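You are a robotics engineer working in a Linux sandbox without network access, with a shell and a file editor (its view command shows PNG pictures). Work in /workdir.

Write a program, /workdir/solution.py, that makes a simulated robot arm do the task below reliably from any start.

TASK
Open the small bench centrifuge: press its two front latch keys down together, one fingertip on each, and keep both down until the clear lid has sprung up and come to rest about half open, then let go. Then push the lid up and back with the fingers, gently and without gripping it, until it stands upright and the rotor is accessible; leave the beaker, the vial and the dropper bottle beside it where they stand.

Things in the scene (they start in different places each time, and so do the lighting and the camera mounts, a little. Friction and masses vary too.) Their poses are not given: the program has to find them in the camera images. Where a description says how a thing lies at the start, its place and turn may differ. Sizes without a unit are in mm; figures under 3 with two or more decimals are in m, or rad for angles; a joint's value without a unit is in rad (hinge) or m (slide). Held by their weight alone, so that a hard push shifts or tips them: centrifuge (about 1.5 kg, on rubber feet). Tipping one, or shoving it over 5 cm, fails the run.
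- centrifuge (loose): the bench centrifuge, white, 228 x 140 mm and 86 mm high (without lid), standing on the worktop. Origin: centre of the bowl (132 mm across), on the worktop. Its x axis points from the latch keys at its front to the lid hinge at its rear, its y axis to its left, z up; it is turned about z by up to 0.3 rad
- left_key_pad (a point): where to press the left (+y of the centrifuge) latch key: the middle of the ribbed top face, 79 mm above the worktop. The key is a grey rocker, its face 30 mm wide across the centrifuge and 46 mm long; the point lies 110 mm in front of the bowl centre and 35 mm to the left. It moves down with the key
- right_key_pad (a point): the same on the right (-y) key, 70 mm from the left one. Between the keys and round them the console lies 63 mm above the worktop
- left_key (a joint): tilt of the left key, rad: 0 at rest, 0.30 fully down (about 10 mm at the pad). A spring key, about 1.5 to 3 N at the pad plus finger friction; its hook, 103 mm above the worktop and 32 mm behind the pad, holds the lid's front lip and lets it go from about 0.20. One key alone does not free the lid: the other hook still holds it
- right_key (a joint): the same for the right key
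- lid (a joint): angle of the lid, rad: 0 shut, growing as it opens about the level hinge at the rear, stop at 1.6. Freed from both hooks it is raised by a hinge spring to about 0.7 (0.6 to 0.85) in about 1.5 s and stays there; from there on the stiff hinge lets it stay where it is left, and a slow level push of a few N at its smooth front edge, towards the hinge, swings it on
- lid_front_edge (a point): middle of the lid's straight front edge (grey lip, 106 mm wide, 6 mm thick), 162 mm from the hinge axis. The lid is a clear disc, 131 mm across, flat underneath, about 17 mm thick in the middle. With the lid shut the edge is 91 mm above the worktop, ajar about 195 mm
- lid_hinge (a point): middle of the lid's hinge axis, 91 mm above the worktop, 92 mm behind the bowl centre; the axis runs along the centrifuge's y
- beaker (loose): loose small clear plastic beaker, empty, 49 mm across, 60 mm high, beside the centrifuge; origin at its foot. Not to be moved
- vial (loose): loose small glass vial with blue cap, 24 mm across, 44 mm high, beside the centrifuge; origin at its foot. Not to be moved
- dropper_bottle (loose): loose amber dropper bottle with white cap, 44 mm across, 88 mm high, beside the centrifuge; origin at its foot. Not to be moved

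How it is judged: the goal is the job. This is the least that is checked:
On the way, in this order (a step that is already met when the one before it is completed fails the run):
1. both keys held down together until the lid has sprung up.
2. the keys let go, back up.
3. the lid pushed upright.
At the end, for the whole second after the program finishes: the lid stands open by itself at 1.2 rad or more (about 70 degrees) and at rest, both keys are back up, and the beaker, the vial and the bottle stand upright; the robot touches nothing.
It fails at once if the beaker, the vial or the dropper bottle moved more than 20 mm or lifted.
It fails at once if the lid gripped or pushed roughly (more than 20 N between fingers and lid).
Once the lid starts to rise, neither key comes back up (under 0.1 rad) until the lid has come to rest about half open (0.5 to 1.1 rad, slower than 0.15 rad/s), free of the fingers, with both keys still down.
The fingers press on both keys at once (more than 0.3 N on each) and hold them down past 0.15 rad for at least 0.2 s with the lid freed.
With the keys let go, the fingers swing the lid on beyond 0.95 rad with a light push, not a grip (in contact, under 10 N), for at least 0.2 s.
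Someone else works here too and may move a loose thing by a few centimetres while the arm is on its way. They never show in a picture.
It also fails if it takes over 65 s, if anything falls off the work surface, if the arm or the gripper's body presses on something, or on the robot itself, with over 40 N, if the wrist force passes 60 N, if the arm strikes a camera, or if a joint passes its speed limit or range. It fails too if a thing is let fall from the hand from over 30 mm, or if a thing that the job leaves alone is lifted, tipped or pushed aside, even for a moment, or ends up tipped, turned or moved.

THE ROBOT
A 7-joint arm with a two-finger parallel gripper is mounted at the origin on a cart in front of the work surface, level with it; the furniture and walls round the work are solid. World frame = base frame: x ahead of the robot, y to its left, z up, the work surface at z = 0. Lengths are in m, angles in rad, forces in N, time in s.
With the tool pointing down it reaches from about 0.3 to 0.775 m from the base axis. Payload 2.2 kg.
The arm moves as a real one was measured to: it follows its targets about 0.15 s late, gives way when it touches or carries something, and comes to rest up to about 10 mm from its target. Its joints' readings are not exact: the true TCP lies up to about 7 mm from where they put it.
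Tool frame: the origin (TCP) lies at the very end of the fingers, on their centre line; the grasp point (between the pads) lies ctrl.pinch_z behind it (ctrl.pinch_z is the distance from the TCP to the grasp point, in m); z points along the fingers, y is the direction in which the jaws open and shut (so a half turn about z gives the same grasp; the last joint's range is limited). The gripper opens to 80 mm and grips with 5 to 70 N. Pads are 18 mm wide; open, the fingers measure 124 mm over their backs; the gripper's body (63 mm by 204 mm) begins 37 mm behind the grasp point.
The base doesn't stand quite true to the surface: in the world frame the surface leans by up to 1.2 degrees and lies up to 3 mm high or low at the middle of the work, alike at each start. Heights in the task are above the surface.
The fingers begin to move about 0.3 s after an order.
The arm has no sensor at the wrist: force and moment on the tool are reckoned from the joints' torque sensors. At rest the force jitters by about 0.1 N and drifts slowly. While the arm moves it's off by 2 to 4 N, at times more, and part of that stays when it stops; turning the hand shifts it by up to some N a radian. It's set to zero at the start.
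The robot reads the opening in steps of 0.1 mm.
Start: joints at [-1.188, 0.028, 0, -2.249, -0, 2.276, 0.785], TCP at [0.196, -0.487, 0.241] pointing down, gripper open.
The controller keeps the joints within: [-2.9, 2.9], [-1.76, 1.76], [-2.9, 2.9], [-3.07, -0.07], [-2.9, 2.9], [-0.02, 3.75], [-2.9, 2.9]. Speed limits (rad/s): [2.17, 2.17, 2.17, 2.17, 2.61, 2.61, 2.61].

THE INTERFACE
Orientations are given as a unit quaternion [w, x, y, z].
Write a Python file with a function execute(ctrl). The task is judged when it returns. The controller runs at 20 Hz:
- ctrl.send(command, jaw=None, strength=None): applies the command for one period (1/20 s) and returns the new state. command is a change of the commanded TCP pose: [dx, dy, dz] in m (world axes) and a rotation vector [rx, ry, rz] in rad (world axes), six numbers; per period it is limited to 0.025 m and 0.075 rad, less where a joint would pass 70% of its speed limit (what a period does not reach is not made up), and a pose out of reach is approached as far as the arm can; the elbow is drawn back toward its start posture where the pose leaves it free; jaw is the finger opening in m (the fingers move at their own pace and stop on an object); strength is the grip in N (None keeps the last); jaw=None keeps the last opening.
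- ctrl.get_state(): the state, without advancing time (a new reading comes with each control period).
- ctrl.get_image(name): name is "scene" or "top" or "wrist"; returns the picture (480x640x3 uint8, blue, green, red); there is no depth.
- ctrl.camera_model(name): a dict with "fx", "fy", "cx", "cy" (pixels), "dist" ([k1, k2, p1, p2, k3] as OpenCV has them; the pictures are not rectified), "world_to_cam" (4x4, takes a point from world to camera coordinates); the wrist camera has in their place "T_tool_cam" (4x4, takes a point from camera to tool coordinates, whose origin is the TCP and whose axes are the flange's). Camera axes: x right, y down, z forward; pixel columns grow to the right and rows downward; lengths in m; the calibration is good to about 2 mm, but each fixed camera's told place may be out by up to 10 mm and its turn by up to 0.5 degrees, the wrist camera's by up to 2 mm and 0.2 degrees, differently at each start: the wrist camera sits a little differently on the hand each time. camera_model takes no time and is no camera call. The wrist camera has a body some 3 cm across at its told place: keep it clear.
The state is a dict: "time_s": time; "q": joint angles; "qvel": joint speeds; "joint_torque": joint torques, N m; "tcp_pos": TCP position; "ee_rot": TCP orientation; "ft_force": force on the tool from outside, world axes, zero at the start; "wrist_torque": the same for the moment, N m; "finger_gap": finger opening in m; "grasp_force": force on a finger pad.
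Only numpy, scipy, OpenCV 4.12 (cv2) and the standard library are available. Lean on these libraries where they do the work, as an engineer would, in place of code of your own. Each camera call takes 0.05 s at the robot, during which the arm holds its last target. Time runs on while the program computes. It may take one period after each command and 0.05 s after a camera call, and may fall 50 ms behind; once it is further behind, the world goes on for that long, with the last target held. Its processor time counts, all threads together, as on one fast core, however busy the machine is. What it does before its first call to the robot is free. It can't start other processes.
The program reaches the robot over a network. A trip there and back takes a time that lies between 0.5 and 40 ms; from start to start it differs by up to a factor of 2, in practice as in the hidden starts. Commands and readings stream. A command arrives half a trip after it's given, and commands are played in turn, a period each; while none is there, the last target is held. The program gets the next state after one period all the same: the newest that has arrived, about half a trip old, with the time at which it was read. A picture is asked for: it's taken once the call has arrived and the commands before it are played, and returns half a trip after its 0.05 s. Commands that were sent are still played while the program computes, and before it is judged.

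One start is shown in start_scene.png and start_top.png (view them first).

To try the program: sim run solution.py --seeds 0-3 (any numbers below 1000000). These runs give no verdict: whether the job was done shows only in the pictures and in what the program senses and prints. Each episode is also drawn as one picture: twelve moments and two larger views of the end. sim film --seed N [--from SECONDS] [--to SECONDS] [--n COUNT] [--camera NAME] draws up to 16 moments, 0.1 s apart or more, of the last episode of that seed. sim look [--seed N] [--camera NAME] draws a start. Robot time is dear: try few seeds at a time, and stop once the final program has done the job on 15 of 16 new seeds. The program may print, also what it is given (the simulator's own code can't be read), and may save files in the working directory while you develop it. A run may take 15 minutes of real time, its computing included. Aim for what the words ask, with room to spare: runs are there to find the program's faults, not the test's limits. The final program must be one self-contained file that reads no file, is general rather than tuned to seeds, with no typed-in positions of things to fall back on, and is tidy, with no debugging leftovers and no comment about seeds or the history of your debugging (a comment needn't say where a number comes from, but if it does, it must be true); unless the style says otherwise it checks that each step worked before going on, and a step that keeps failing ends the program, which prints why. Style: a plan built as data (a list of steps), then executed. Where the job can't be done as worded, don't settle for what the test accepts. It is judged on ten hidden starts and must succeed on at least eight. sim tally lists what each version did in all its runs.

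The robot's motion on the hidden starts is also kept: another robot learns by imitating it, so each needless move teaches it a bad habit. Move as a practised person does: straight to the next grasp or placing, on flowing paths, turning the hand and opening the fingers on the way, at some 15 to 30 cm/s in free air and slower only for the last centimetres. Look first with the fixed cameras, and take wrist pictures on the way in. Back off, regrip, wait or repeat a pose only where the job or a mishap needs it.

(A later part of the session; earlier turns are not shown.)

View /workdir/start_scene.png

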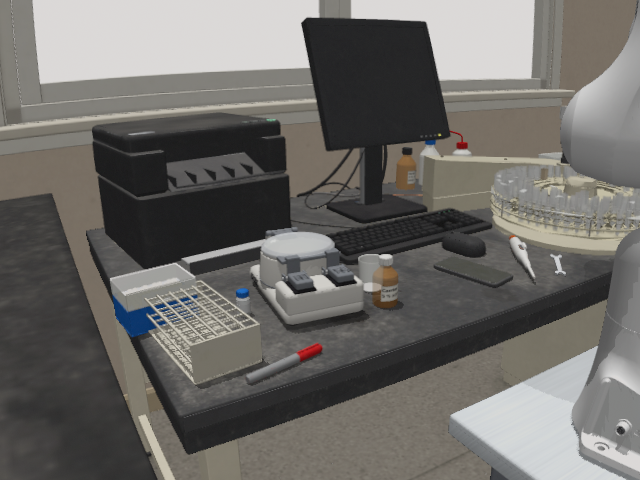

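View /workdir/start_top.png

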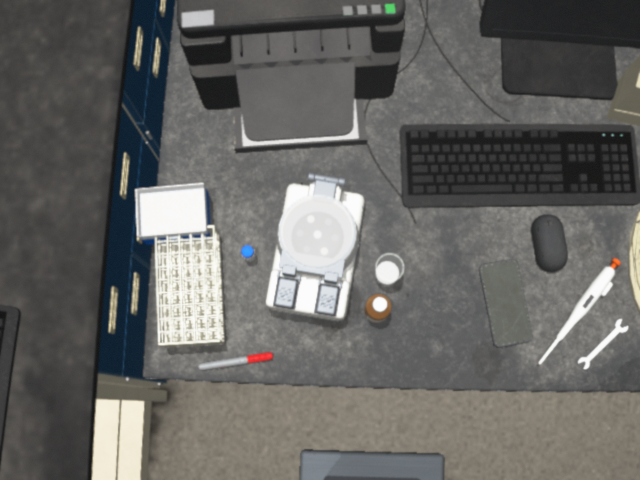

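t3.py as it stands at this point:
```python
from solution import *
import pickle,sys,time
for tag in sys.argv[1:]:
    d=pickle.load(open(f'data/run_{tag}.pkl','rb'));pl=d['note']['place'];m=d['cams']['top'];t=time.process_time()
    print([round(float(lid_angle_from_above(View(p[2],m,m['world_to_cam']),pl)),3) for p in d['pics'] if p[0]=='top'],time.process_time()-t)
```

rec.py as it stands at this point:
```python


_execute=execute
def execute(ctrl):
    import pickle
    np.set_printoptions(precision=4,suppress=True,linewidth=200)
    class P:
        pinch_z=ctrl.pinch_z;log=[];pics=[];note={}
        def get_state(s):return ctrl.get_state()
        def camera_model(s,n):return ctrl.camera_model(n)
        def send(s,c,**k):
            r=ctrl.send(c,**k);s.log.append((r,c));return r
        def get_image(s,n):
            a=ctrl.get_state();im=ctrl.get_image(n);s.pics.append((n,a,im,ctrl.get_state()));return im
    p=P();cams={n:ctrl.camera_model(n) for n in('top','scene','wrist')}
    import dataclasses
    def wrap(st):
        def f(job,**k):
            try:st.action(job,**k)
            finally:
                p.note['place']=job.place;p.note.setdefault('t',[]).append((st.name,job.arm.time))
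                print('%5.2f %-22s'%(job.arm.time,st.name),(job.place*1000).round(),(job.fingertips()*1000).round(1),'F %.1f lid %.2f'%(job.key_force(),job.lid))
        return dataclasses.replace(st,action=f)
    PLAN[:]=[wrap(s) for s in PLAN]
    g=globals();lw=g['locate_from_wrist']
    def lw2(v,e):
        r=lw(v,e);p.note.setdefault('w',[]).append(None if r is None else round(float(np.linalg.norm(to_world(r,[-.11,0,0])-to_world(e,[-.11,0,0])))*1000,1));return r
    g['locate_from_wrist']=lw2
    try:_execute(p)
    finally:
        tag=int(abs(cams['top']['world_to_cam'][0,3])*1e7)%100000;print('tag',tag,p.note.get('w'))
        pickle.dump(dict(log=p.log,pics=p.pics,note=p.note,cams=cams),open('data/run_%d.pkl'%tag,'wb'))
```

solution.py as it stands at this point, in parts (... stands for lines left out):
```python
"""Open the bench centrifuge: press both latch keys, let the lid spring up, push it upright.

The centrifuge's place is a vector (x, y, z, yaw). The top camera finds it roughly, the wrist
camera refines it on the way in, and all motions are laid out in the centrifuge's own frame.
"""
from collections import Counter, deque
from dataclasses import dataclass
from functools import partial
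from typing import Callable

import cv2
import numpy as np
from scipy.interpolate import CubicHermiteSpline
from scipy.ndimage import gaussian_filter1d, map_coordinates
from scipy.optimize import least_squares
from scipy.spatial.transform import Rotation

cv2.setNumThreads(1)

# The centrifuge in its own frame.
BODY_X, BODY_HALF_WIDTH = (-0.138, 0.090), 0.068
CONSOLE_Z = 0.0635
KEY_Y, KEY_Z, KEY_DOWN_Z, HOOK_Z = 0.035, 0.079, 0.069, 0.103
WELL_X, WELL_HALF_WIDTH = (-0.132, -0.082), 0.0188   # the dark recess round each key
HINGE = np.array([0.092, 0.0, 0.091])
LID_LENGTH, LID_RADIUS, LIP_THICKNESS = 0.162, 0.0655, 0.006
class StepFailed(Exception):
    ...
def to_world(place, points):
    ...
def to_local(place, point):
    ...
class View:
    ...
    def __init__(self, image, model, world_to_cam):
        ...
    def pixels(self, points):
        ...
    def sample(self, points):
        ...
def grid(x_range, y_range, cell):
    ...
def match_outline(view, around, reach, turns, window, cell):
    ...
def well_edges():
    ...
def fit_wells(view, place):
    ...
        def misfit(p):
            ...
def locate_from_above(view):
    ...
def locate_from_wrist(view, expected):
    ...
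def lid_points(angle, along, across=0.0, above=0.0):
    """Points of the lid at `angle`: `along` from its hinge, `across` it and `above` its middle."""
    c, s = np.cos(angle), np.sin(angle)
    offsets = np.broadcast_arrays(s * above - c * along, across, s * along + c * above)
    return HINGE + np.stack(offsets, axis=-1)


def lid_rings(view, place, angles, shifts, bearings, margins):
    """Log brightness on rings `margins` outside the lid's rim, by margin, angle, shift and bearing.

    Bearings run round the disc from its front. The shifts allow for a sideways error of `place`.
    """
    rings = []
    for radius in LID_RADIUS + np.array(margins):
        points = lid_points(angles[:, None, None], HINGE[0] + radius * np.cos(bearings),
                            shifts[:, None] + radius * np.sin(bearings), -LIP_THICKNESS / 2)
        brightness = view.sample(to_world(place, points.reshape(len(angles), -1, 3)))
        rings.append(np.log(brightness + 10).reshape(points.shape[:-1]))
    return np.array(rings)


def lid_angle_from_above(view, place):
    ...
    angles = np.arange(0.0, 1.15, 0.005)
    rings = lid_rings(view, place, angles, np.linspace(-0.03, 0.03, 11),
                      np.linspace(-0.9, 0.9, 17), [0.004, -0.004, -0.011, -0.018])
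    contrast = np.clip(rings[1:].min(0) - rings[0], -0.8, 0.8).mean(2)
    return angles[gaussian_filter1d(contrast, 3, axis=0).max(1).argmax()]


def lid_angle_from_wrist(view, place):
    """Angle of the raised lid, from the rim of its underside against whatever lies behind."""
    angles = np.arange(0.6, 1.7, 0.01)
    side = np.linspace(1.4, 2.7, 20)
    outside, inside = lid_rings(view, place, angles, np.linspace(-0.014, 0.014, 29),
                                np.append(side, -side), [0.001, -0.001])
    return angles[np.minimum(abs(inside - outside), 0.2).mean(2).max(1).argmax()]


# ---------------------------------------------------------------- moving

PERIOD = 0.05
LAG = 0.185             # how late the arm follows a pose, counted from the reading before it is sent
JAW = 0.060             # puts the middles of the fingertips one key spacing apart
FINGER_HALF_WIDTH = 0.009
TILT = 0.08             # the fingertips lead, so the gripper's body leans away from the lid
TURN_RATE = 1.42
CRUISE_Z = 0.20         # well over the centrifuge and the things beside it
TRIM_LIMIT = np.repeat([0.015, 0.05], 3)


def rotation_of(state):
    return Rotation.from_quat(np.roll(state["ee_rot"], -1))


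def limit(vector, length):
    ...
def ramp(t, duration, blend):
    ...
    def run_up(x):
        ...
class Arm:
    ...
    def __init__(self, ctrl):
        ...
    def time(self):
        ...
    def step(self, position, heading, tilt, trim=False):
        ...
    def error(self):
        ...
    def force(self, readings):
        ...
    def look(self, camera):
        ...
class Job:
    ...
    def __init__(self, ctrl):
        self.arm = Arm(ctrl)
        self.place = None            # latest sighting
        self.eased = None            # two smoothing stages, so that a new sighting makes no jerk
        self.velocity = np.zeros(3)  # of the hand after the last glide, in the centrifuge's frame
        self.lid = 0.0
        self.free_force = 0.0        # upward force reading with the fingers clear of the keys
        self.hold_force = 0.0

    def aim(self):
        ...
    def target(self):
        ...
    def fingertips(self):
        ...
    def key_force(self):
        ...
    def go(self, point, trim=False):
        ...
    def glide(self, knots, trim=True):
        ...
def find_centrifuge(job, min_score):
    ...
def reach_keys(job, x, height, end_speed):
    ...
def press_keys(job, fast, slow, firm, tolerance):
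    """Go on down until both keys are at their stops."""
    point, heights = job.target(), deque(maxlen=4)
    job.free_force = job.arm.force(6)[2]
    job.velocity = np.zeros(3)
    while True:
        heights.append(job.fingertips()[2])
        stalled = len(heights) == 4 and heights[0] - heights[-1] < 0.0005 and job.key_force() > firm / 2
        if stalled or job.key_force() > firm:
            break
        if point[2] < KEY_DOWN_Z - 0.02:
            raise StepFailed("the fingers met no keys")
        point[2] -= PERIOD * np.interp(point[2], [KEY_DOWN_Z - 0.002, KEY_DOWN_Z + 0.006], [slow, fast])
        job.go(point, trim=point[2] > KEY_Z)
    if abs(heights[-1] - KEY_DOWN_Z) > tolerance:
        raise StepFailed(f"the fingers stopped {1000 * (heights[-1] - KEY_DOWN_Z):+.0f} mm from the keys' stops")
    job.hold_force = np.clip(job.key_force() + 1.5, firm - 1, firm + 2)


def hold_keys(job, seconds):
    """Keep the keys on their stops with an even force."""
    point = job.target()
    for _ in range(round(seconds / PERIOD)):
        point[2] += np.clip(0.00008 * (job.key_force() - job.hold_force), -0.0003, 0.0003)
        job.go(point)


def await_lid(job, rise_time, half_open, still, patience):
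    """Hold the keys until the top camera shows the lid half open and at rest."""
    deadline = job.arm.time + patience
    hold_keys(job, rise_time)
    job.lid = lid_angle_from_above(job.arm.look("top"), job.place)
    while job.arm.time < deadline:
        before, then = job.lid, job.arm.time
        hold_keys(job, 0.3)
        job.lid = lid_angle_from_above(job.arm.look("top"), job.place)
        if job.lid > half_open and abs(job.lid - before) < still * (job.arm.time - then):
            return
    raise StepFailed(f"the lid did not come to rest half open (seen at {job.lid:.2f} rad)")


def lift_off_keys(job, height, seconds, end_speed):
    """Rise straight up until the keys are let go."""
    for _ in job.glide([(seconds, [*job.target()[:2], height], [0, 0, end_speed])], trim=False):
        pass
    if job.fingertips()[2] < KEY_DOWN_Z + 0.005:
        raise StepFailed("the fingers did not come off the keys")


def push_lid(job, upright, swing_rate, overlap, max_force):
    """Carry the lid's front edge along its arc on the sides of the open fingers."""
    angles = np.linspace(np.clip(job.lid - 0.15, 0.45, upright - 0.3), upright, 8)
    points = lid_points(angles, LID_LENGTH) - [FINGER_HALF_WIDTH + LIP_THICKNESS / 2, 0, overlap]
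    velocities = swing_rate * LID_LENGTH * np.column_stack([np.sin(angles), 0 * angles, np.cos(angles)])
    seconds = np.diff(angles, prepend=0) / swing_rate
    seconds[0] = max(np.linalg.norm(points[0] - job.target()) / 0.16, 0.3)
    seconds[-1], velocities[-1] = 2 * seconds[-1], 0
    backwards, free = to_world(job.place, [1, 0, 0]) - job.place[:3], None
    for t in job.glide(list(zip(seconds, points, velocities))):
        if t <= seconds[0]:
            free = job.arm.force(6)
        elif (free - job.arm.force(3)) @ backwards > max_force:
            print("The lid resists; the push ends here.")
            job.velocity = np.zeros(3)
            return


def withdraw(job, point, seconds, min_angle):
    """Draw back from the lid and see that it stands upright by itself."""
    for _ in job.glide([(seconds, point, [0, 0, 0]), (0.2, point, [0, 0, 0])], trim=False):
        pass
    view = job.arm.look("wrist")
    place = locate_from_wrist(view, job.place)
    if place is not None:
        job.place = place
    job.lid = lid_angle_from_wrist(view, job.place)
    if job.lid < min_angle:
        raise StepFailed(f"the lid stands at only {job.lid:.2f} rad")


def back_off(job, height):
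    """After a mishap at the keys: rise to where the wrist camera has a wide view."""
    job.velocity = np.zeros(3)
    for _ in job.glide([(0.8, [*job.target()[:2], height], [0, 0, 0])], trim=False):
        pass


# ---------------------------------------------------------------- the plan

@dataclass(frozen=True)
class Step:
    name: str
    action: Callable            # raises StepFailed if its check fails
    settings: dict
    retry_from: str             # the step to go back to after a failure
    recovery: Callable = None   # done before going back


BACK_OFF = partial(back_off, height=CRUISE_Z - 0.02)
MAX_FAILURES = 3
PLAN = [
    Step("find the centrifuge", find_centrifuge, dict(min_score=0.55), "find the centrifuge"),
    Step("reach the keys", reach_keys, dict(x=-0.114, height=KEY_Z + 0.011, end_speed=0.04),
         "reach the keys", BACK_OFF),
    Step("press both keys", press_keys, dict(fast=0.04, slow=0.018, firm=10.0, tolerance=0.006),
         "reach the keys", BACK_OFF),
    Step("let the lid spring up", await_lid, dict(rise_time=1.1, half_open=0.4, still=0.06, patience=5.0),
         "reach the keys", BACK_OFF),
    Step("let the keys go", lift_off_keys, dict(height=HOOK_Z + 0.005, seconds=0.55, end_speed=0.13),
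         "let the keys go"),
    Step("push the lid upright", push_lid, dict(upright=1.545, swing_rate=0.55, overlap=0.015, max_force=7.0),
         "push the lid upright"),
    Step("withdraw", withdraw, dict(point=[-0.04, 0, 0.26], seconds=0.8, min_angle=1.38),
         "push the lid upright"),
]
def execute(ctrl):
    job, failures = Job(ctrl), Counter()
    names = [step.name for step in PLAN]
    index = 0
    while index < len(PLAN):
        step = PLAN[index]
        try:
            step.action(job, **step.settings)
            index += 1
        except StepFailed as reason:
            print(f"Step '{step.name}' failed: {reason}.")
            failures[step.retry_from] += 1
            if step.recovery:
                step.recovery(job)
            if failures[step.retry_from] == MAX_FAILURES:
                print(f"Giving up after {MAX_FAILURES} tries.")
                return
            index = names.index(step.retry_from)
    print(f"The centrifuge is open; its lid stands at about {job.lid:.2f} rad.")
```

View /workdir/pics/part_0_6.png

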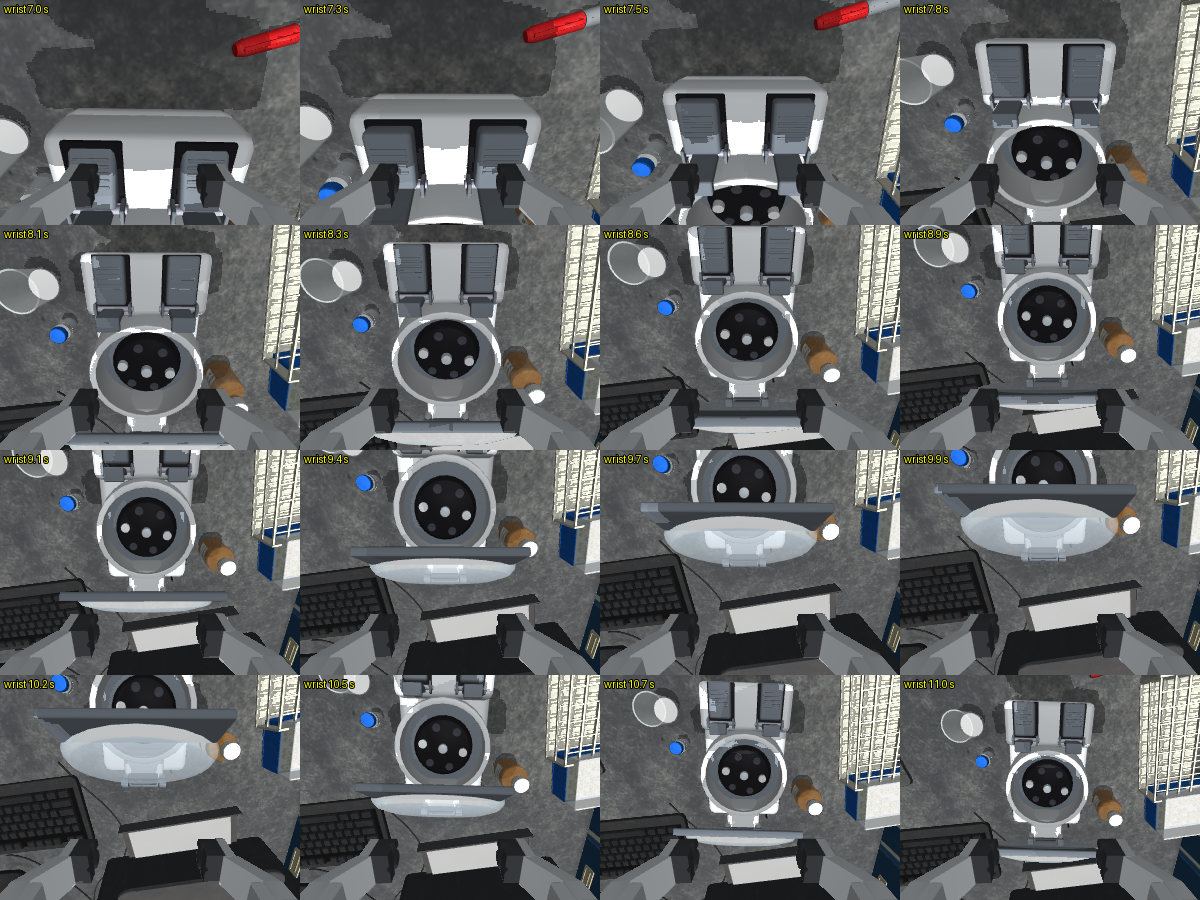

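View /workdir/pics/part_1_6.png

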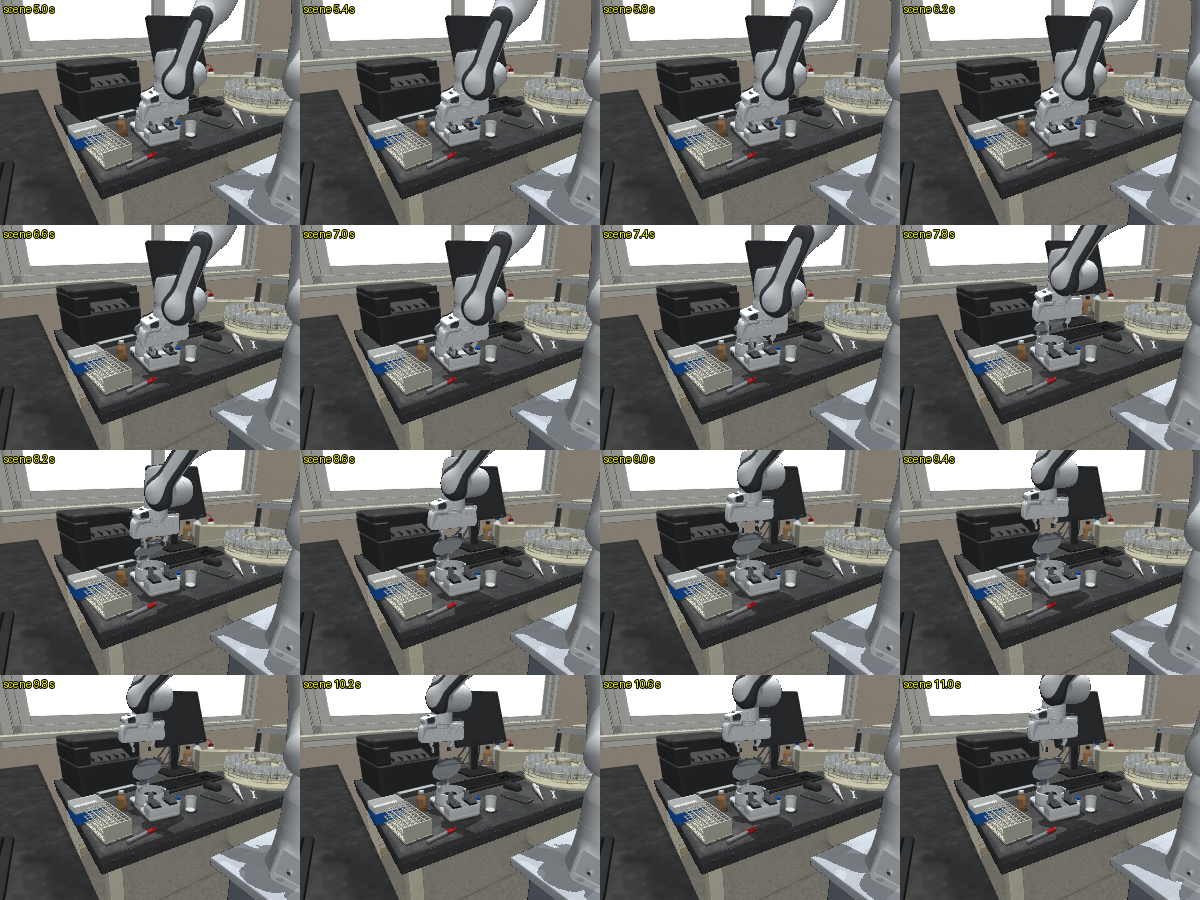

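```bash
cd /workdir; cat > v7.py <<'E'
from solution import *
import pickle,sys
np.set_printoptions(precision=0,suppress=True,linewidth=220)
for tag in sys.argv[1:]:
    d=pickle.load(open(f'data/run_{tag}.pkl','rb'));pl=d['note'].get('place0',d['note']['place']);tt=dict(d['note']['t'][::-1])
    t=np.array([s['time_s'] for s,c in d['log']]);P=np.array([to_local(pl,s['tcp_pos']) for s,c in d['log']])
    P=P[(t>tt['let the keys go'])&(t<tt['push the lid upright']+.1)]
    a=np.arange(.6,1.52,.1);E=lid_points(a,.162)
    print(tag,'overlap',(E[:,2]-np.interp(E[:,0],P[:,0]+.012,P[:,2]))*1000,'ymax',(abs(P[:,1]).max()*1000).round(1))
E
python3 v7.py 59409 61092 4045 83537
python3 - <<'E'
s=open('lid.py').read()
s=s[:s.index('def lid_angle_from_wrist')]+'''def lid_angle_from_wrist(view, place):
    """Angle of a steeply raised lid from the rim of its underside, or None if no rim shows."""
    angles, shifts = np.arange(1.0, 1.7, 0.01), np.linspace(-0.012, 0.012, 17)
    side = np.linspace(1.0, 2.7, 22)
    bearings, margin = np.append(side, -side), 0.0012
    outside, inside = lid_rings(view, place, angles, shifts, bearings, [margin, -margin])
    ahead, behind = (lid_rings(view, place, angles, shifts, bearings + sign * margin / LID_RADIUS, [0])[0]
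                     for sign in (1, -1))
    # On a true rim the brightness changes across the ring and not along it.
    across, along = (inside - outside) ** 2, (ahead - behind) ** 2
    score = ((across - along) / (across + along + 0.04 ** 2)).mean(2).max(1)
    return angles[gaussian_filter1d(score, 1.5).argmax()] if score.max() > 0.45 else None
'''
open('lid.py','w').write(s)
s=open('steps.py').read()
s=s.replace('''    job.hold_force = np.clip(job.key_force() + 1.5, firm - 1, firm + 2)
''','''    job.hold_force = firm + 1.0
    job.go(point + [0, 0, slow * LAG])   # takes back the travel that the arm's lag still holds
''')
s=s.replace("0.00008 * (job.key_force() - job.hold_force), -0.0003, 0.0003)","0.0001 * (job.key_force() - job.hold_force), -0.0004, 0.0004)")
a=s.index("    job.lid = lid_angle_from_above(job.arm.look");b=s.index('    raise StepFailed(f"the lid did not come')
s=s[:a]+'''    angles = deque(maxlen=3)
    while job.arm.time < deadline:
        job.lid = lid_angle_from_above(job.arm.look("top"), job.place)
        angles.append(job.lid)
        if len(angles) == 3 and job.lid > half_open and np.ptp(angles) < still:
            return
        hold_keys(job, 0.15)
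'''+s[b:]
s=s.replace("still=0.06","still=0.028")
s=s.replace("def push_lid(job, upright, swing_rate, overlap, max_force):","def push_lid(job, start, upright, swing_rate, overlap, max_force):")
s=s.replace("np.linspace(np.clip(job.lid - 0.15, 0.45, upright - 0.3), upright, 8)","np.linspace(start, upright, 8)")
s=s.replace('''on the sides of the open fingers."""''','''on the sides of the open fingers.

    The fingertips stay `overlap` below the edge, and the gripper's body stays above it.
    """''')
s=s.replace("dict(upright=1.545, swing_rate=0.55, overlap=0.015, max_force=7.0),\n        ","\n         dict(start=0.52, upright=1.545, swing_rate=0.55, overlap=0.027, max_force=7.0),").replace("push_lid, \n","push_lid,\n")
a=s.index("def withdraw");b=s.index("def back_off")
s=s[:a]+'''def withdraw(job, point, seconds, min_angle):
    """Draw back and up, and see that the lid stands upright by itself."""
    travel = point - job.target()
    backwards = (seconds / 2, job.target() + travel * [0.6, 0.5, 0.35], travel * 1.6 / seconds)
    job.travel([backwards, (seconds / 2, point, AT_REST), (0.15, point, AT_REST)])
    view = job.arm.look("wrist")
    place = locate_from_wrist(view, job.place)
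    if place is not None:
        job.place = place
    job.lid = lid_angle_from_wrist(view, job.place)
    if job.lid is None or job.lid < min_angle:
        raise StepFailed("the wrist camera does not show the lid upright")


'''+s[b:]
a=s.index("def back_off");b=s.index("# ---------------------------------------------------------------- the plan")
s=s[:a]+'''def back_off(job):
    """After a mishap at the keys: rise to where the wrist camera has a wide view."""
    job.velocity = AT_REST
    job.travel([(0.8, [*job.target()[:2], CRUISE_Z - 0.02], AT_REST)])


def return_to_front(job):
    """After a push that fell short: come round and down in front of the lid's sweep."""
    job.travel([(0.7, [-0.10, 0, 0.24], [0, 0, -0.2]), (0.7, [-0.10, 0, 0.135], [0.05, 0, -0.03])])


'''+s[b:]
s=s.replace("BACK_OFF = partial(back_off, height=CRUISE_Z - 0.02)\n","").replace("BACK_OFF","back_off")
s=s.replace('''point=[-0.04, 0, 0.26], seconds=0.8, min_angle=1.38),
         "push the lid upright")''','''point=[-0.05, 0, 0.32], seconds=1.0, min_angle=1.4),
         "push the lid upright", return_to_front)''')
s=s.replace('''    for _ in job.glide([(seconds, [*job.target()[:2], height], [0, 0, end_speed])], trim=False):
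        pass
''','''    job.travel([(seconds, [*job.target()[:2], height], [0, 0, end_speed])])
''').replace("job.velocity = np.zeros(3)","job.velocity = AT_REST")
s=s.replace('''            if step.recovery:
                step.recovery(job)
            if failures[step.retry_from] == MAX_FAILURES:
                print(f"Giving up after {MAX_FAILURES} tries.")
                return
''','''            if step.recovery:
                step.recovery(job)
            if failures[step.retry_from] == MAX_FAILURES:
                print(f"Giving up after {MAX_FAILURES} tries.")
                return
''')
open('steps.py','w').write(s)
s=open('motion.py').read()
s=s.replace("self.velocity = np.zeros(3)  #","self.velocity = AT_REST      #").replace("TRIM_LIMIT =","AT_REST = (0.0, 0.0, 0.0)\nTRIM_LIMIT =",1)
s+='''
    def travel(self, knots):
        """A glide that needs neither watching nor precision."""
        for _ in self.glide(knots, trim=False):
            pass
'''
open('motion.py','w').write(s)
s=open('percep.py').read().replace("from functools import partial\n","");open('percep.py','w').write(s)
s=open('rec.py').read().replace("p.note['place']=job.place;","p.note['place']=job.place;st.name=='let the keys go' and p.note.update(place0=job.place);").replace("job.key_force(),job.lid)","job.key_force(),job.lid or -1)");open('rec.py','w').write(s)
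E
cat percep.py lid.py motion.py steps.py > solution.py; cat solution.py rec.py > dev.py;  sim run dev.py --seeds 6-9
```

```text
59409 overlap [16. 17. 15. 10.  7.  9. 11. 14. 15. 16.] ymax 6.1
61092 overlap [17. 16. 13. 10.  5.  6. 10. 13. 15. 16.] ymax 9.3
4045 overlap [16. 17. 15. 10.  7.  9. 12. 15. 16. 17.] ymax 7.1
83537 overlap [16. 17. 15. 11.  6.  7. 12. 14. 15. 16.] ymax 7.7
seed 6: ran (12.64 s)
  peaks (forces smoothed over 0.04 s; joint_speed as a share of its limit): {'wrist_N': 16.88, 'joint_speed': 0.41}
  printed:
     0.06 find the centrifuge    [ 543.  131.    0. -100.] [-283.5 -649.1  240.5] F 0.0 lid -1.00
     4.19 reach the keys         [542. 135.   3. -72.] [-111.7   -0.4   94.1] F 1.7 lid -1.00
     5.24 press both keys        [542. 135.   3. -72.] [-114.8    0.6   68.1] F 12.9 lid -1.00
     7.03 let the lid spring up  [542. 135.   3. -72.] [-114.7    0.8   68.3] F 10.9 lid 0.58
     7.58 let the keys go        [542. 135.   3. -72.] [-109.3    2.2   80.3] F -0.9 lid 0.58
    10.13 push the lid upright   [542. 135.   3. -72.] [ 76.6   0.3 224.5] F 1.6 lid 0.58
    11.34 withdraw               [542. 128.   3. -77.] [-39.6   6.2 319.9] F 0.6 lid 1.57
    The centrifuge is open; its lid stands at about 1.57 rad.
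    tag 83537 [4.1, 1.1, 0.7, 5.8]
seed 7: ran (12.28 s)
  peaks (forces smoothed over 0.04 s; joint_speed as a share of its limit): {'wrist_N': 14.22, 'joint_speed': 0.38}
  printed:
     0.05 find the centrifuge    [ 548.   93.    0. -400.] [ -98.5 -670.5  240.5] F 0.0 lid -1.00
     3.97 reach the keys         [ 546.   91.    2. -383.] [-111.9   -0.2   94.3] F 1.4 lid -1.00
     4.92 press both keys        [ 546.   91.    2. -383.] [-115.2    0.6   69.3] F 14.8 lid -1.00
     6.68 let the lid spring up  [ 546.   91.    2. -383.] [-115.1    0.9   69.5] F 11.6 lid 0.67
     7.23 let the keys go        [ 546.   91.    2. -383.] [-109.6    4.    82.7] F 0.8 lid 0.67
     9.78 push the lid upright   [ 546.   91.    2. -383.] [ 75.9   0.4 224.6] F 0.4 lid 0.67
    10.98 withdraw               [ 546.   85.    2. -393.] [-42.5   8.7 319.2] F 0.8 lid 1.55
    The centrifuge is open; its lid stands at about 1.55 rad.
    tag 50176 [5.3, 0.9, 0.6, 5.6]
seed 8: ran (12.43 s)
  peaks (forces smoothed over 0.04 s; joint_speed as a share of its limit): {'wrist_N': 15.87, 'joint_speed': 0.42}
  printed:
     0.05 find the centrifuge    [ 532.   97.    0. -125.] [-260.8 -620.2  240.5] F 0.0 lid -1.00
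     4.17 reach the keys         [ 535.   99.    2. -114.] [-111.8   -0.6   93.4] F -0.5 lid -1.00
     5.07 press both keys        [ 535.   99.    2. -114.] [-114.7    0.5   69.5] F 14.6 lid -1.00
     6.83 let the lid spring up  [ 535.   99.    2. -114.] [-114.5    0.7   69.8] F 11.5 lid 0.56
     7.38 let the keys go        [ 535.   99.    2. -114.] [-108.3    2.3   82.3] F -0.4 lid 0.56
     9.93 push the lid upright   [ 535.   99.    2. -114.] [ 76.1   0.1 224.4] F 0.1 lid 0.56
    11.13 withdraw               [ 535.   94.    3. -121.] [-40.3   5.  318. ] F 1.0 lid 1.55
    The centrifuge is open; its lid stands at about 1.55 rad.
    tag 32988 [3.2, 0.9, 0.4, 5.2]
seed 9: ran (12.73 s)
  peaks (forces smoothed over 0.04 s; joint_speed as a share of its limit): {'wrist_N': 16.08, 'joint_speed': 0.47}
  printed:
     0.05 find the centrifuge    [538. 139.   0. 225.] [-473.4 -533.1  240.5] F 0.0 lid -1.00
     4.42 reach the keys         [521. 133.   2. 238.] [-113.    -1.4   94.9] F 0.4 lid -1.00
     5.37 press both keys        [521. 133.   2. 238.] [-115.7   -0.    69.4] F 13.5 lid -1.00
     7.12 let the lid spring up  [521. 133.   2. 238.] [-115.5   -0.    69.6] F 10.9 lid 0.77
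     7.67 let the keys go        [521. 133.   2. 238.] [-110.8   -0.4   80.4] F -1.3 lid 0.77
    10.22 push the lid upright   [521. 133.   2. 238.] [ 76.2   0.5 224.3] F -0.1 lid 0.77
    11.43 withdraw               [522. 126.   3. 233.] [-39.4   5.8 317.8] F -0.5 lid 1.56
    The centrifuge is open; its lid stands at about 1.56 rad.
    tag 70926 [18.5, 0.1, 1.2, 5.7]
seed 6 drawn, picture: /workdir/pics/film_22_6.png
seed 7 drawn, picture: /workdir/pics/film_22_7.png
seed 8 drawn, picture: /workdir/pics/film_22_8.png
seed 9 drawn, picture: /workdir/pics/film_22_9.png
4 run
```

```bash
cd /workdir; python3 v7.py 83537 50176 32988 70926
cat > v8.py <<'E'
import re,pickle,sys,time
src=open('solution.py').read().replace("    return angles[gaussian_filter1d(score, 1.5)","    LOG.append(score)\n    return angles[gaussian_filter1d(score, 1.5)");LOG=[];exec(src)
np.set_printoptions(precision=2,suppress=True,linewidth=220);O=[]
for tag in sys.argv[1:]:
    d=pickle.load(open(f'data/run_{tag}.pkl','rb'));pl=d['note'].get('place0',d['note']['place']);tt=dict(d['note']['t'][::-1])
    t=np.array([s['time_s'] for s,c in d['log']]);P=np.array([to_local(pl,s['tcp_pos']) for s,c in d['log']])
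    Q=P[(t>tt['let the lid spring up'])&(t<tt['push the lid upright'])]
    m=d['cams']['top'];tops=[View(p[2],m,m['world_to_cam']) for p in d['pics'] if p[0]=='top']
    sc,p0=locate_from_above(tops[0]);w=((-.02,.12),(-.09,.09))
    a=match_outline(tops[0],p0,.05,np.linspace(-.2,.2,11),w,.002)[1];b=match_outline(tops[-1],p0,.05,np.linspace(-.2,.2,11),w,.002)[1]
    m=d['cams']['wrist'];n,s,im,_=[p for p in d['pics'] if p[0]=='wrist'][-1]
    T=np.eye(4);T[:3,:3]=rotation_of(s).as_matrix();T[:3,3]=s['tcp_pos'];v=View(im,m,np.linalg.inv(T@m['T_tool_cam']));t0=time.process_time();ang=lid_angle_from_wrist(v,d['note']['place'])
    print(tag,'z at hook %.0f'%(1000*np.interp(-.093,Q[:,0],Q[:,2])),'top %.2f'%sc,'moved',(b-a)*1000,'lid',ang,'score %.2f floor %.2f'%(LOG[-1].max(),LOG[-1][:35].max()),[round(float(lid_angle_from_above(x,pl)),2) for x in tops])
    O.append(cv2.resize(im,(480,360)))
while len(O)%4:O.append(O[0]*0)
cv2.imwrite('T.png',np.vstack([np.hstack(O[i:i+4]) for i in range(0,len(O),4)]))
E
python3 v8.py 83537 50176 32988 70926
cat > fault.py <<'E'

# fault injection, development only
_n=Counter()
def _find(job,**k):
    find_centrifuge(job,**k); job.place=job.place+[-0.03,0.03,0,0.12]; job.eased=np.array([job.place]*2)
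_lw=locate_from_wrist
def locate_from_wrist(v,e):
    _n['w']+=1
    r=_lw(v,e)
    return e if _n['w']<=1 else r     # the first picture still agrees with the old place
def _press(job,**k):
    _n['p']+=1
    if _n['p']==1:
        job.free_force=job.arm.force(6)[2]; job.hold_force=0; job.velocity=AT_REST; return
    press_keys(job,**k)
def _push(job,**k):
    _n['u']+=1
    if _n['u']==1:k['overlap']=0.002
    push_lid(job,**k)
import dataclasses as _d
PLAN[0]=_d.replace(PLAN[0],action=_find);PLAN[2]=_d.replace(PLAN[2],action=_press);PLAN[5]=_d.replace(PLAN[5],action=_push)
E
cat solution.py fault.py rec.py > devf.py; sim run devf.py --seeds 10-11
```

View /workdir/T.png

```text
83537 overlap [21. 22. 22. 22. 23. 25. 27. 27. 27. 28.] ymax 2.9
50176 overlap [27. 28. 28. 26. 22. 20. 22. 25. 26. 28.] ymax 5.4
32988 overlap [23. 25. 24. 22. 22. 24. 25. 27. 27. 28.] ymax 3.0
70926 overlap [21. 23. 23. 23. 24. 25. 26. 27. 27. 28.] ymax 1.7
83537 z at hook 120 top 0.82 moved [ 9.95 -1.    0.    0.  ] lid 1.5700000000000005 score 0.83 floor 0.31 [0.0, 0.54, 0.56, 0.57, 0.58]
50176 z at hook 122 top 0.84 moved [ 19.08  -6.42   0.   -40.  ] lid 1.5500000000000005 score 0.80 floor 0.39 [0.0, 0.62, 0.64, 0.66, 0.67]
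32988 z at hook 119 top 0.80 moved [ 7.94 -1.    0.    0.  ] lid 1.5500000000000005 score 0.66 floor 0.30 [0.0, 0.51, 0.53, 0.55, 0.56]
70926 z at hook 119 top 0.79 moved [ 17.43   4.48   0.   -40.  ] lid 1.5600000000000005 score 0.46 floor 0.29 [0.2, 0.71, 0.74, 0.76, 0.77]
seed 10: ran (25.41 s, 0.09 s of it while the program computed)
  peaks (forces smoothed over 0.04 s; joint_speed as a share of its limit): {'wrist_N': 14.05, 'joint_speed': 0.4}
  printed:
     0.05 find the centrifuge    [ 522.  154.    0. -105.] [-257.1 -670.8  240.5] F 0.0 lid -1.00
     4.47 reach the keys         [ 557.  119.    1. -198.] [-113.1   -0.1   93.4] F 0.9 lid -1.00
     4.47 press both keys        [ 557.  119.    1. -198.] [-113.1   -0.1   93.4] F -0.2 lid -1.00
     9.63 let the lid spring up  [ 557.  119.    1. -198.] [-111.2    0.9   83.1] F -0.2 lid -1.00
    Step 'let the lid spring up' failed: the lid did not come to rest half open (seen at 0.00 rad).
    11.95 reach the keys         [ 557.  119.    0. -198.] [-116.5   -0.2   96.1] F -0.1 lid -1.00
    12.80 press both keys        [ 557.  119.    0. -198.] [-116.8   -0.4   71.2] F 13.2 lid -1.00
    14.56 let the lid spring up  [ 557.  119.    0. -198.] [-116.7   -0.4   71.3] F 11.3 lid 0.54
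    15.11 let the keys go        [ 557.  119.    0. -198.] [-110.2    2.5   83. ] F -2.0 lid 0.54
    17.76 push the lid upright   [ 557.  119.    0. -198.] [ 76.1   0.2 249.5] F -1.9 lid 0.54
    18.97 withdraw               [ 557.  112.    1. -204.] [-42.8   9.3 318.3] F -0.9 lid -1.00
    Step 'withdraw' failed: the wrist camera does not show the lid upright.
    22.82 push the lid upright   [ 557.  112.    1. -204.] [ 76.5  -1.3 224.4] F -1.2 lid -1.00
    24.02 withdraw               [ 557.  112.    0. -205.] [-38.9   1.4 319.9] F -0.0 lid 1.58
    The centrifuge is open; its lid stands at about 1.58 rad.
    tag 86315 [0.0, 44.4, 1.3, 1.3, 1.0, 0.8, 0.8, 6.3, 0.7]
seed 11: ran (25.52 s, 0.06 s of it while the program computed)
  peaks (forces smoothed over 0.04 s; joint_speed as a share of its limit): {'wrist_N': 14.55, 'joint_speed': 0.38}
  printed:
     0.05 find the centrifuge    [ 485.  139.    0. -280.] [-105.7 -680.8  240.5] F 0.0 lid -1.00
     4.57 reach the keys         [ 533.  108.    1. -396.] [-112.6    0.3   90.8] F 2.5 lid -1.00
     4.57 press both keys        [ 533.  108.    1. -396.] [-112.6    0.3   90.8] F 0.2 lid -1.00
     9.74 let the lid spring up  [ 533.  108.    1. -396.] [-111.3    1.1   84.4] F -0.0 lid 0.06
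    Step 'let the lid spring up' failed: the lid did not come to rest half open (seen at 0.06 rad).
    12.05 reach the keys         [ 533.  108.    1. -397.] [-117.1   -0.2   94.9] F 0.8 lid 0.06
    12.95 press both keys        [ 533.  108.    1. -397.] [-116.2   -0.7   71.5] F 10.2 lid 0.06
    14.72 let the lid spring up  [ 533.  108.    1. -397.] [-116.3   -0.7   71.3] F 10.7 lid 0.56
    15.27 let the keys go        [ 533.  108.    1. -397.] [-112.3    2.2   79.8] F -0.0 lid 0.56
    17.92 push the lid upright   [ 533.  108.    1. -397.] [ 76.    0.2 249.9] F -1.0 lid 0.56
    19.12 withdraw               [ 533.  102.    2. -405.] [-45.    9.9 318.2] F -1.4 lid -1.00
    Step 'withdraw' failed: the wrist camera does not show the lid upright.
    22.97 push the lid upright   [ 533.  102.    2. -405.] [ 75.8  -0.2 224.6] F -1.2 lid -1.00
    24.17 withdraw               [ 533.  102.    1. -404.] [-39.9   3.4 319.8] F -2.0 lid 1.58
    The centrifuge is open; its lid stands at about 1.58 rad.
    tag 53327 [0.0, 55.0, 5.1, 4.8, 0.7, 0.9, 1.8, 1.2, 5.3, 0.5]
seed 10 drawn, picture: /workdir/pics/film_24_10.png
seed 11 drawn, picture: /workdir/pics/film_24_11.png
2 run
```

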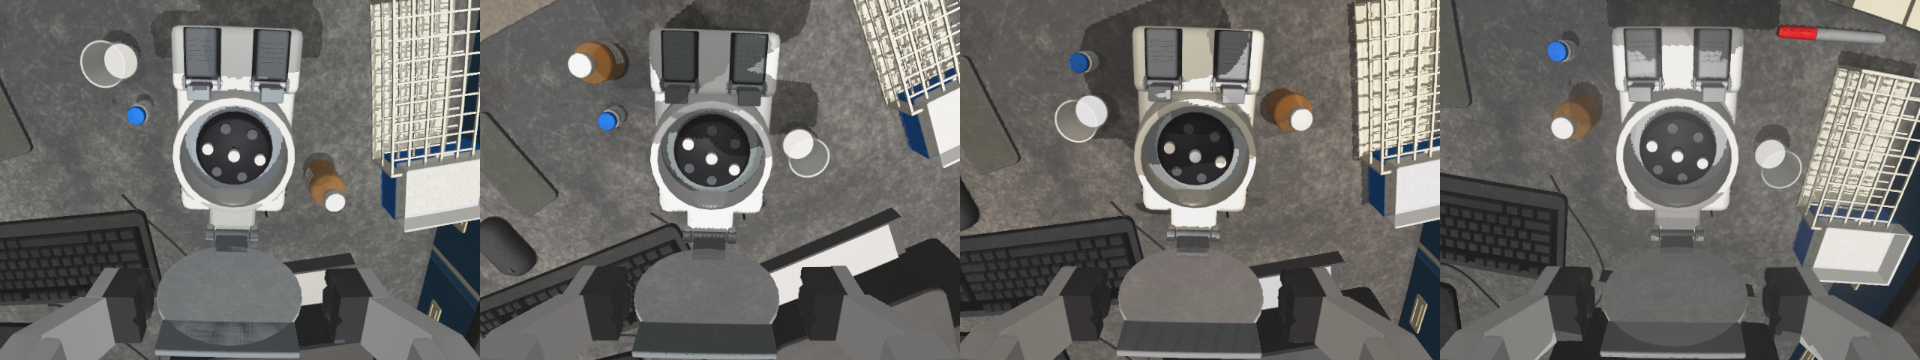

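```bash
cd /workdir; python3 - <<'E'
s=open('lid.py').read()
s=s[:s.index('def lid_rings')]+'''def lid_brightness(view, place, angles, shifts, outline):
    """Log brightness at (along, across) points of the lid's underside, by angle, shift and point.

    The shifts allow for a sideways error of `place`.
    """
    points = lid_points(angles[:, None, None], outline[:, 0], shifts[:, None] + outline[:, 1],
                        -LIP_THICKNESS / 2)
    brightness = view.sample(to_world(place, points.reshape(len(angles), -1, 3)))
    return np.log(brightness + 10).reshape(points.shape[:-1])


def disc_rim(bearings):
    """Points on the rim of the lid's disc, at bearings from its front, and their outward normals."""
    normals = np.column_stack([np.cos(bearings), np.sin(bearings)])
    return [HINGE[0], 0] + LID_RADIUS * normals, normals


def lid_angle_from_above(view, place):
    """Angle of a shut or half-open lid, from where its broad, bright disc begins."""
    angles, shifts = np.arange(0.0, 1.15, 0.005), np.linspace(-0.015, 0.015, 7)
    rim, normals = disc_rim(np.linspace(-0.9, 0.9, 17))
    outside, *inside = (lid_brightness(view, place, angles, shifts, rim + margin * normals)
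                        for margin in (0.004, -0.004, -0.011, -0.018))
    contrast = np.clip(np.min(inside, axis=0) - outside, -0.8, 0.8).mean(2)
    return angles[gaussian_filter1d(contrast, 3, axis=0).max(1).argmax()]


def lid_angle_from_wrist(view, place):
    """Angle of a steeply raised lid from its rim and front edge, or None if they do not show."""
    angles, shifts = np.arange(1.0, 1.7, 0.01), np.linspace(-0.012, 0.012, 17)

    def edge_score(outline, normals):
        """On a true edge the brightness changes across the outline and not along it."""
        across, along = ((lid_brightness(view, place, angles, shifts, outline + 0.0012 * way)
                          - lid_brightness(view, place, angles, shifts, outline - 0.0012 * way)) ** 2
                         for way in (normals, normals[:, ::-1] * [1, -1]))
        return ((across - along) / (across + along + 0.04 ** 2)).mean(2)

    side = np.linspace(1.0, 2.7, 22)
    rim = edge_score(*disc_rim(np.append(side, -side)))
    front = edge_score(np.linspace([LID_LENGTH, -0.035], [LID_LENGTH, 0.035], 12), np.array([[1.0, 0.0]]))
    score = (0.6 * rim + 0.4 * maximum_filter1d(front, 7, axis=0)).max(1)
    return angles[gaussian_filter1d(score, 1.5).argmax()] if score.max() > 0.45 else None
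'''
open('lid.py','w').write(s)
s=open('percep.py').read().replace("gaussian_filter1d, map_coordinates","gaussian_filter1d, maximum_filter1d");open('percep.py','w').write(s)
E
cat percep.py lid.py motion.py steps.py > solution.py
cat > v9.py <<'E'
import re,pickle,sys,time,glob,os
src=open('solution.py').read().replace("    return angles[gaussian_filter1d(score, 1.5)","    LOG.append((score,rim.max(1),front.max(1)))\n    return angles[gaussian_filter1d(score, 1.5)");LOG=[];exec(src)
np.set_printoptions(precision=0,suppress=True,linewidth=220);O=[]
for f in sorted(glob.glob('data/run*'),key=os.path.getmtime):
    d=pickle.load(open(f,'rb'));pl=d['note'].get('place0',d['note']['place'])
    m=d['cams']['top'];tp=[p[2] for p in d['pics'] if p[0]=='top'];tops=[View(p,m,m['world_to_cam']) for p in tp]
    if 't' not in d['note']:tops.pop();tp.pop()
    sc,p0=locate_from_above(tops[0]);w=((.05,.13),(-.09,.09))
    (sa,a),(sb,b)=[match_outline(v,pl,.03,[0],w,.002) for v in(tops[0],tops[-1])]
    L=lambda p:to_local(pl,p[:3])[:2]*1000
    print(f[9:-4],'full',L(p0),'rear shut',L(a),'ajar',L(b),'%.2f %.2f'%(sa,sb),'lid %.2f %.2f'%(lid_angle_from_above(tops[0],a),lid_angle_from_above(tops[-1],b)),end=' | ')
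    m=d['cams']['wrist']
    for n,s,im,_ in [p for p in d['pics'] if p[0]=='wrist' and p[1]['tcp_pos'][2]>.3]:
      T=np.eye(4);T[:3,:3]=rotation_of(s).as_matrix();T[:3,3]=s['tcp_pos'];v=View(im,m,np.linalg.inv(T@m['T_tool_cam']));p2=locate_from_wrist(v,pl);ang=lid_angle_from_wrist(v,p2)
      S,R,F=LOG[-1];print(ang and round(ang,2),'%.2f (<1.4: %.2f) rim %.2f@%d front %.2f@%d'%(S.max(),S[:40].max(),R.max(),R.argmax(),F[45:].max(),45+F[45:].argmax()),end=' | ')
    print()
    O.append(cv2.resize(np.dstack([tops[0].grey,tops[-1].grey,tops[-1].grey])[130:370,200:440].astype('u1'),None,fx=1.5,fy=1.5))
while len(O)%4:O.append(O[0]*0)
cv2.imwrite('T.png',np.vstack([np.hstack(O[i:i+4]) for i in range(0,len(O),4)]))
E
python3 v9.py
```

View /workdir/T.png

```text
85069 full [0. 2.] rear shut [-6. -2.] ajar [-4.  0.] 0.89 0.91 lid 0.21 0.73 | 
23914 full [-1. 16.] rear shut [-12.  18.] ajar [-10.  16.] 0.90 0.92 lid 0.20 0.74 | 
1437 full [3. 5.] rear shut [-4.  4.] ajar [-2.  6.] 0.83 0.85 lid 0.20 0.80 | 
59409 full [-1. -0.] rear shut [-8.  2.] ajar [-8.  2.] 0.89 0.89 lid 0.12 0.66 | 
61092 full [-8.  5.] rear shut [-18.   4.] ajar [-20.   6.] 0.91 0.92 lid 0.14 0.76 | 
4045 full [-3.  3.] rear shut [-12.   4.] ajar [-12.   4.] 0.90 0.92 lid 0.16 0.69 | 
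83537 full [ 1. -3.] rear shut [-8. -4.] ajar [-8. -2.] 0.90 0.92 lid 0.10 0.66 | 1.57 0.89 (<1.4: 0.46) rim 0.82@57 front 0.99@54 | 
50176 full [0. 2.] rear shut [-6.  2.] ajar [-6.  2.] 0.89 0.90 lid 0.10 0.72 | 1.55 0.87 (<1.4: 0.49) rim 0.79@55 front 1.00@53 | 
32988 full [-3. -3.] rear shut [-8. -2.] ajar [-10.  -2.] 0.87 0.90 lid 0.10 0.65 | 1.55 0.79 (<1.4: 0.51) rim 0.66@56 front 1.00@56 | 
70926 full [18.  2.] rear shut [6. 2.] ajar [4. 2.] 0.89 0.91 lid 0.02 0.73 | 1.56 0.66 (<1.4: 0.49) rim 0.43@56 front 1.00@57 | 
86315 full [-6.  4.] rear shut [-12.   4.] ajar [-12.   4.] 0.89 0.90 lid 0.17 0.65 | None 0.17 (<1.4: 0.17) rim 0.33@8 front 0.40@51 | 1.58 0.92 (<1.4: 0.28) rim 0.87@58 front 0.99@56 | 
53327 full [-16.  -6.] rear shut [-22.  -8.] ajar [-22.  -6.] 0.89 0.91 lid 0.27 0.77 | None 0.31 (<1.4: 0.22) rim 0.38@20 front 0.39@52 | 1.58 0.95 (<1.4: 0.45) rim 0.91@57 front 0.99@56 |
```

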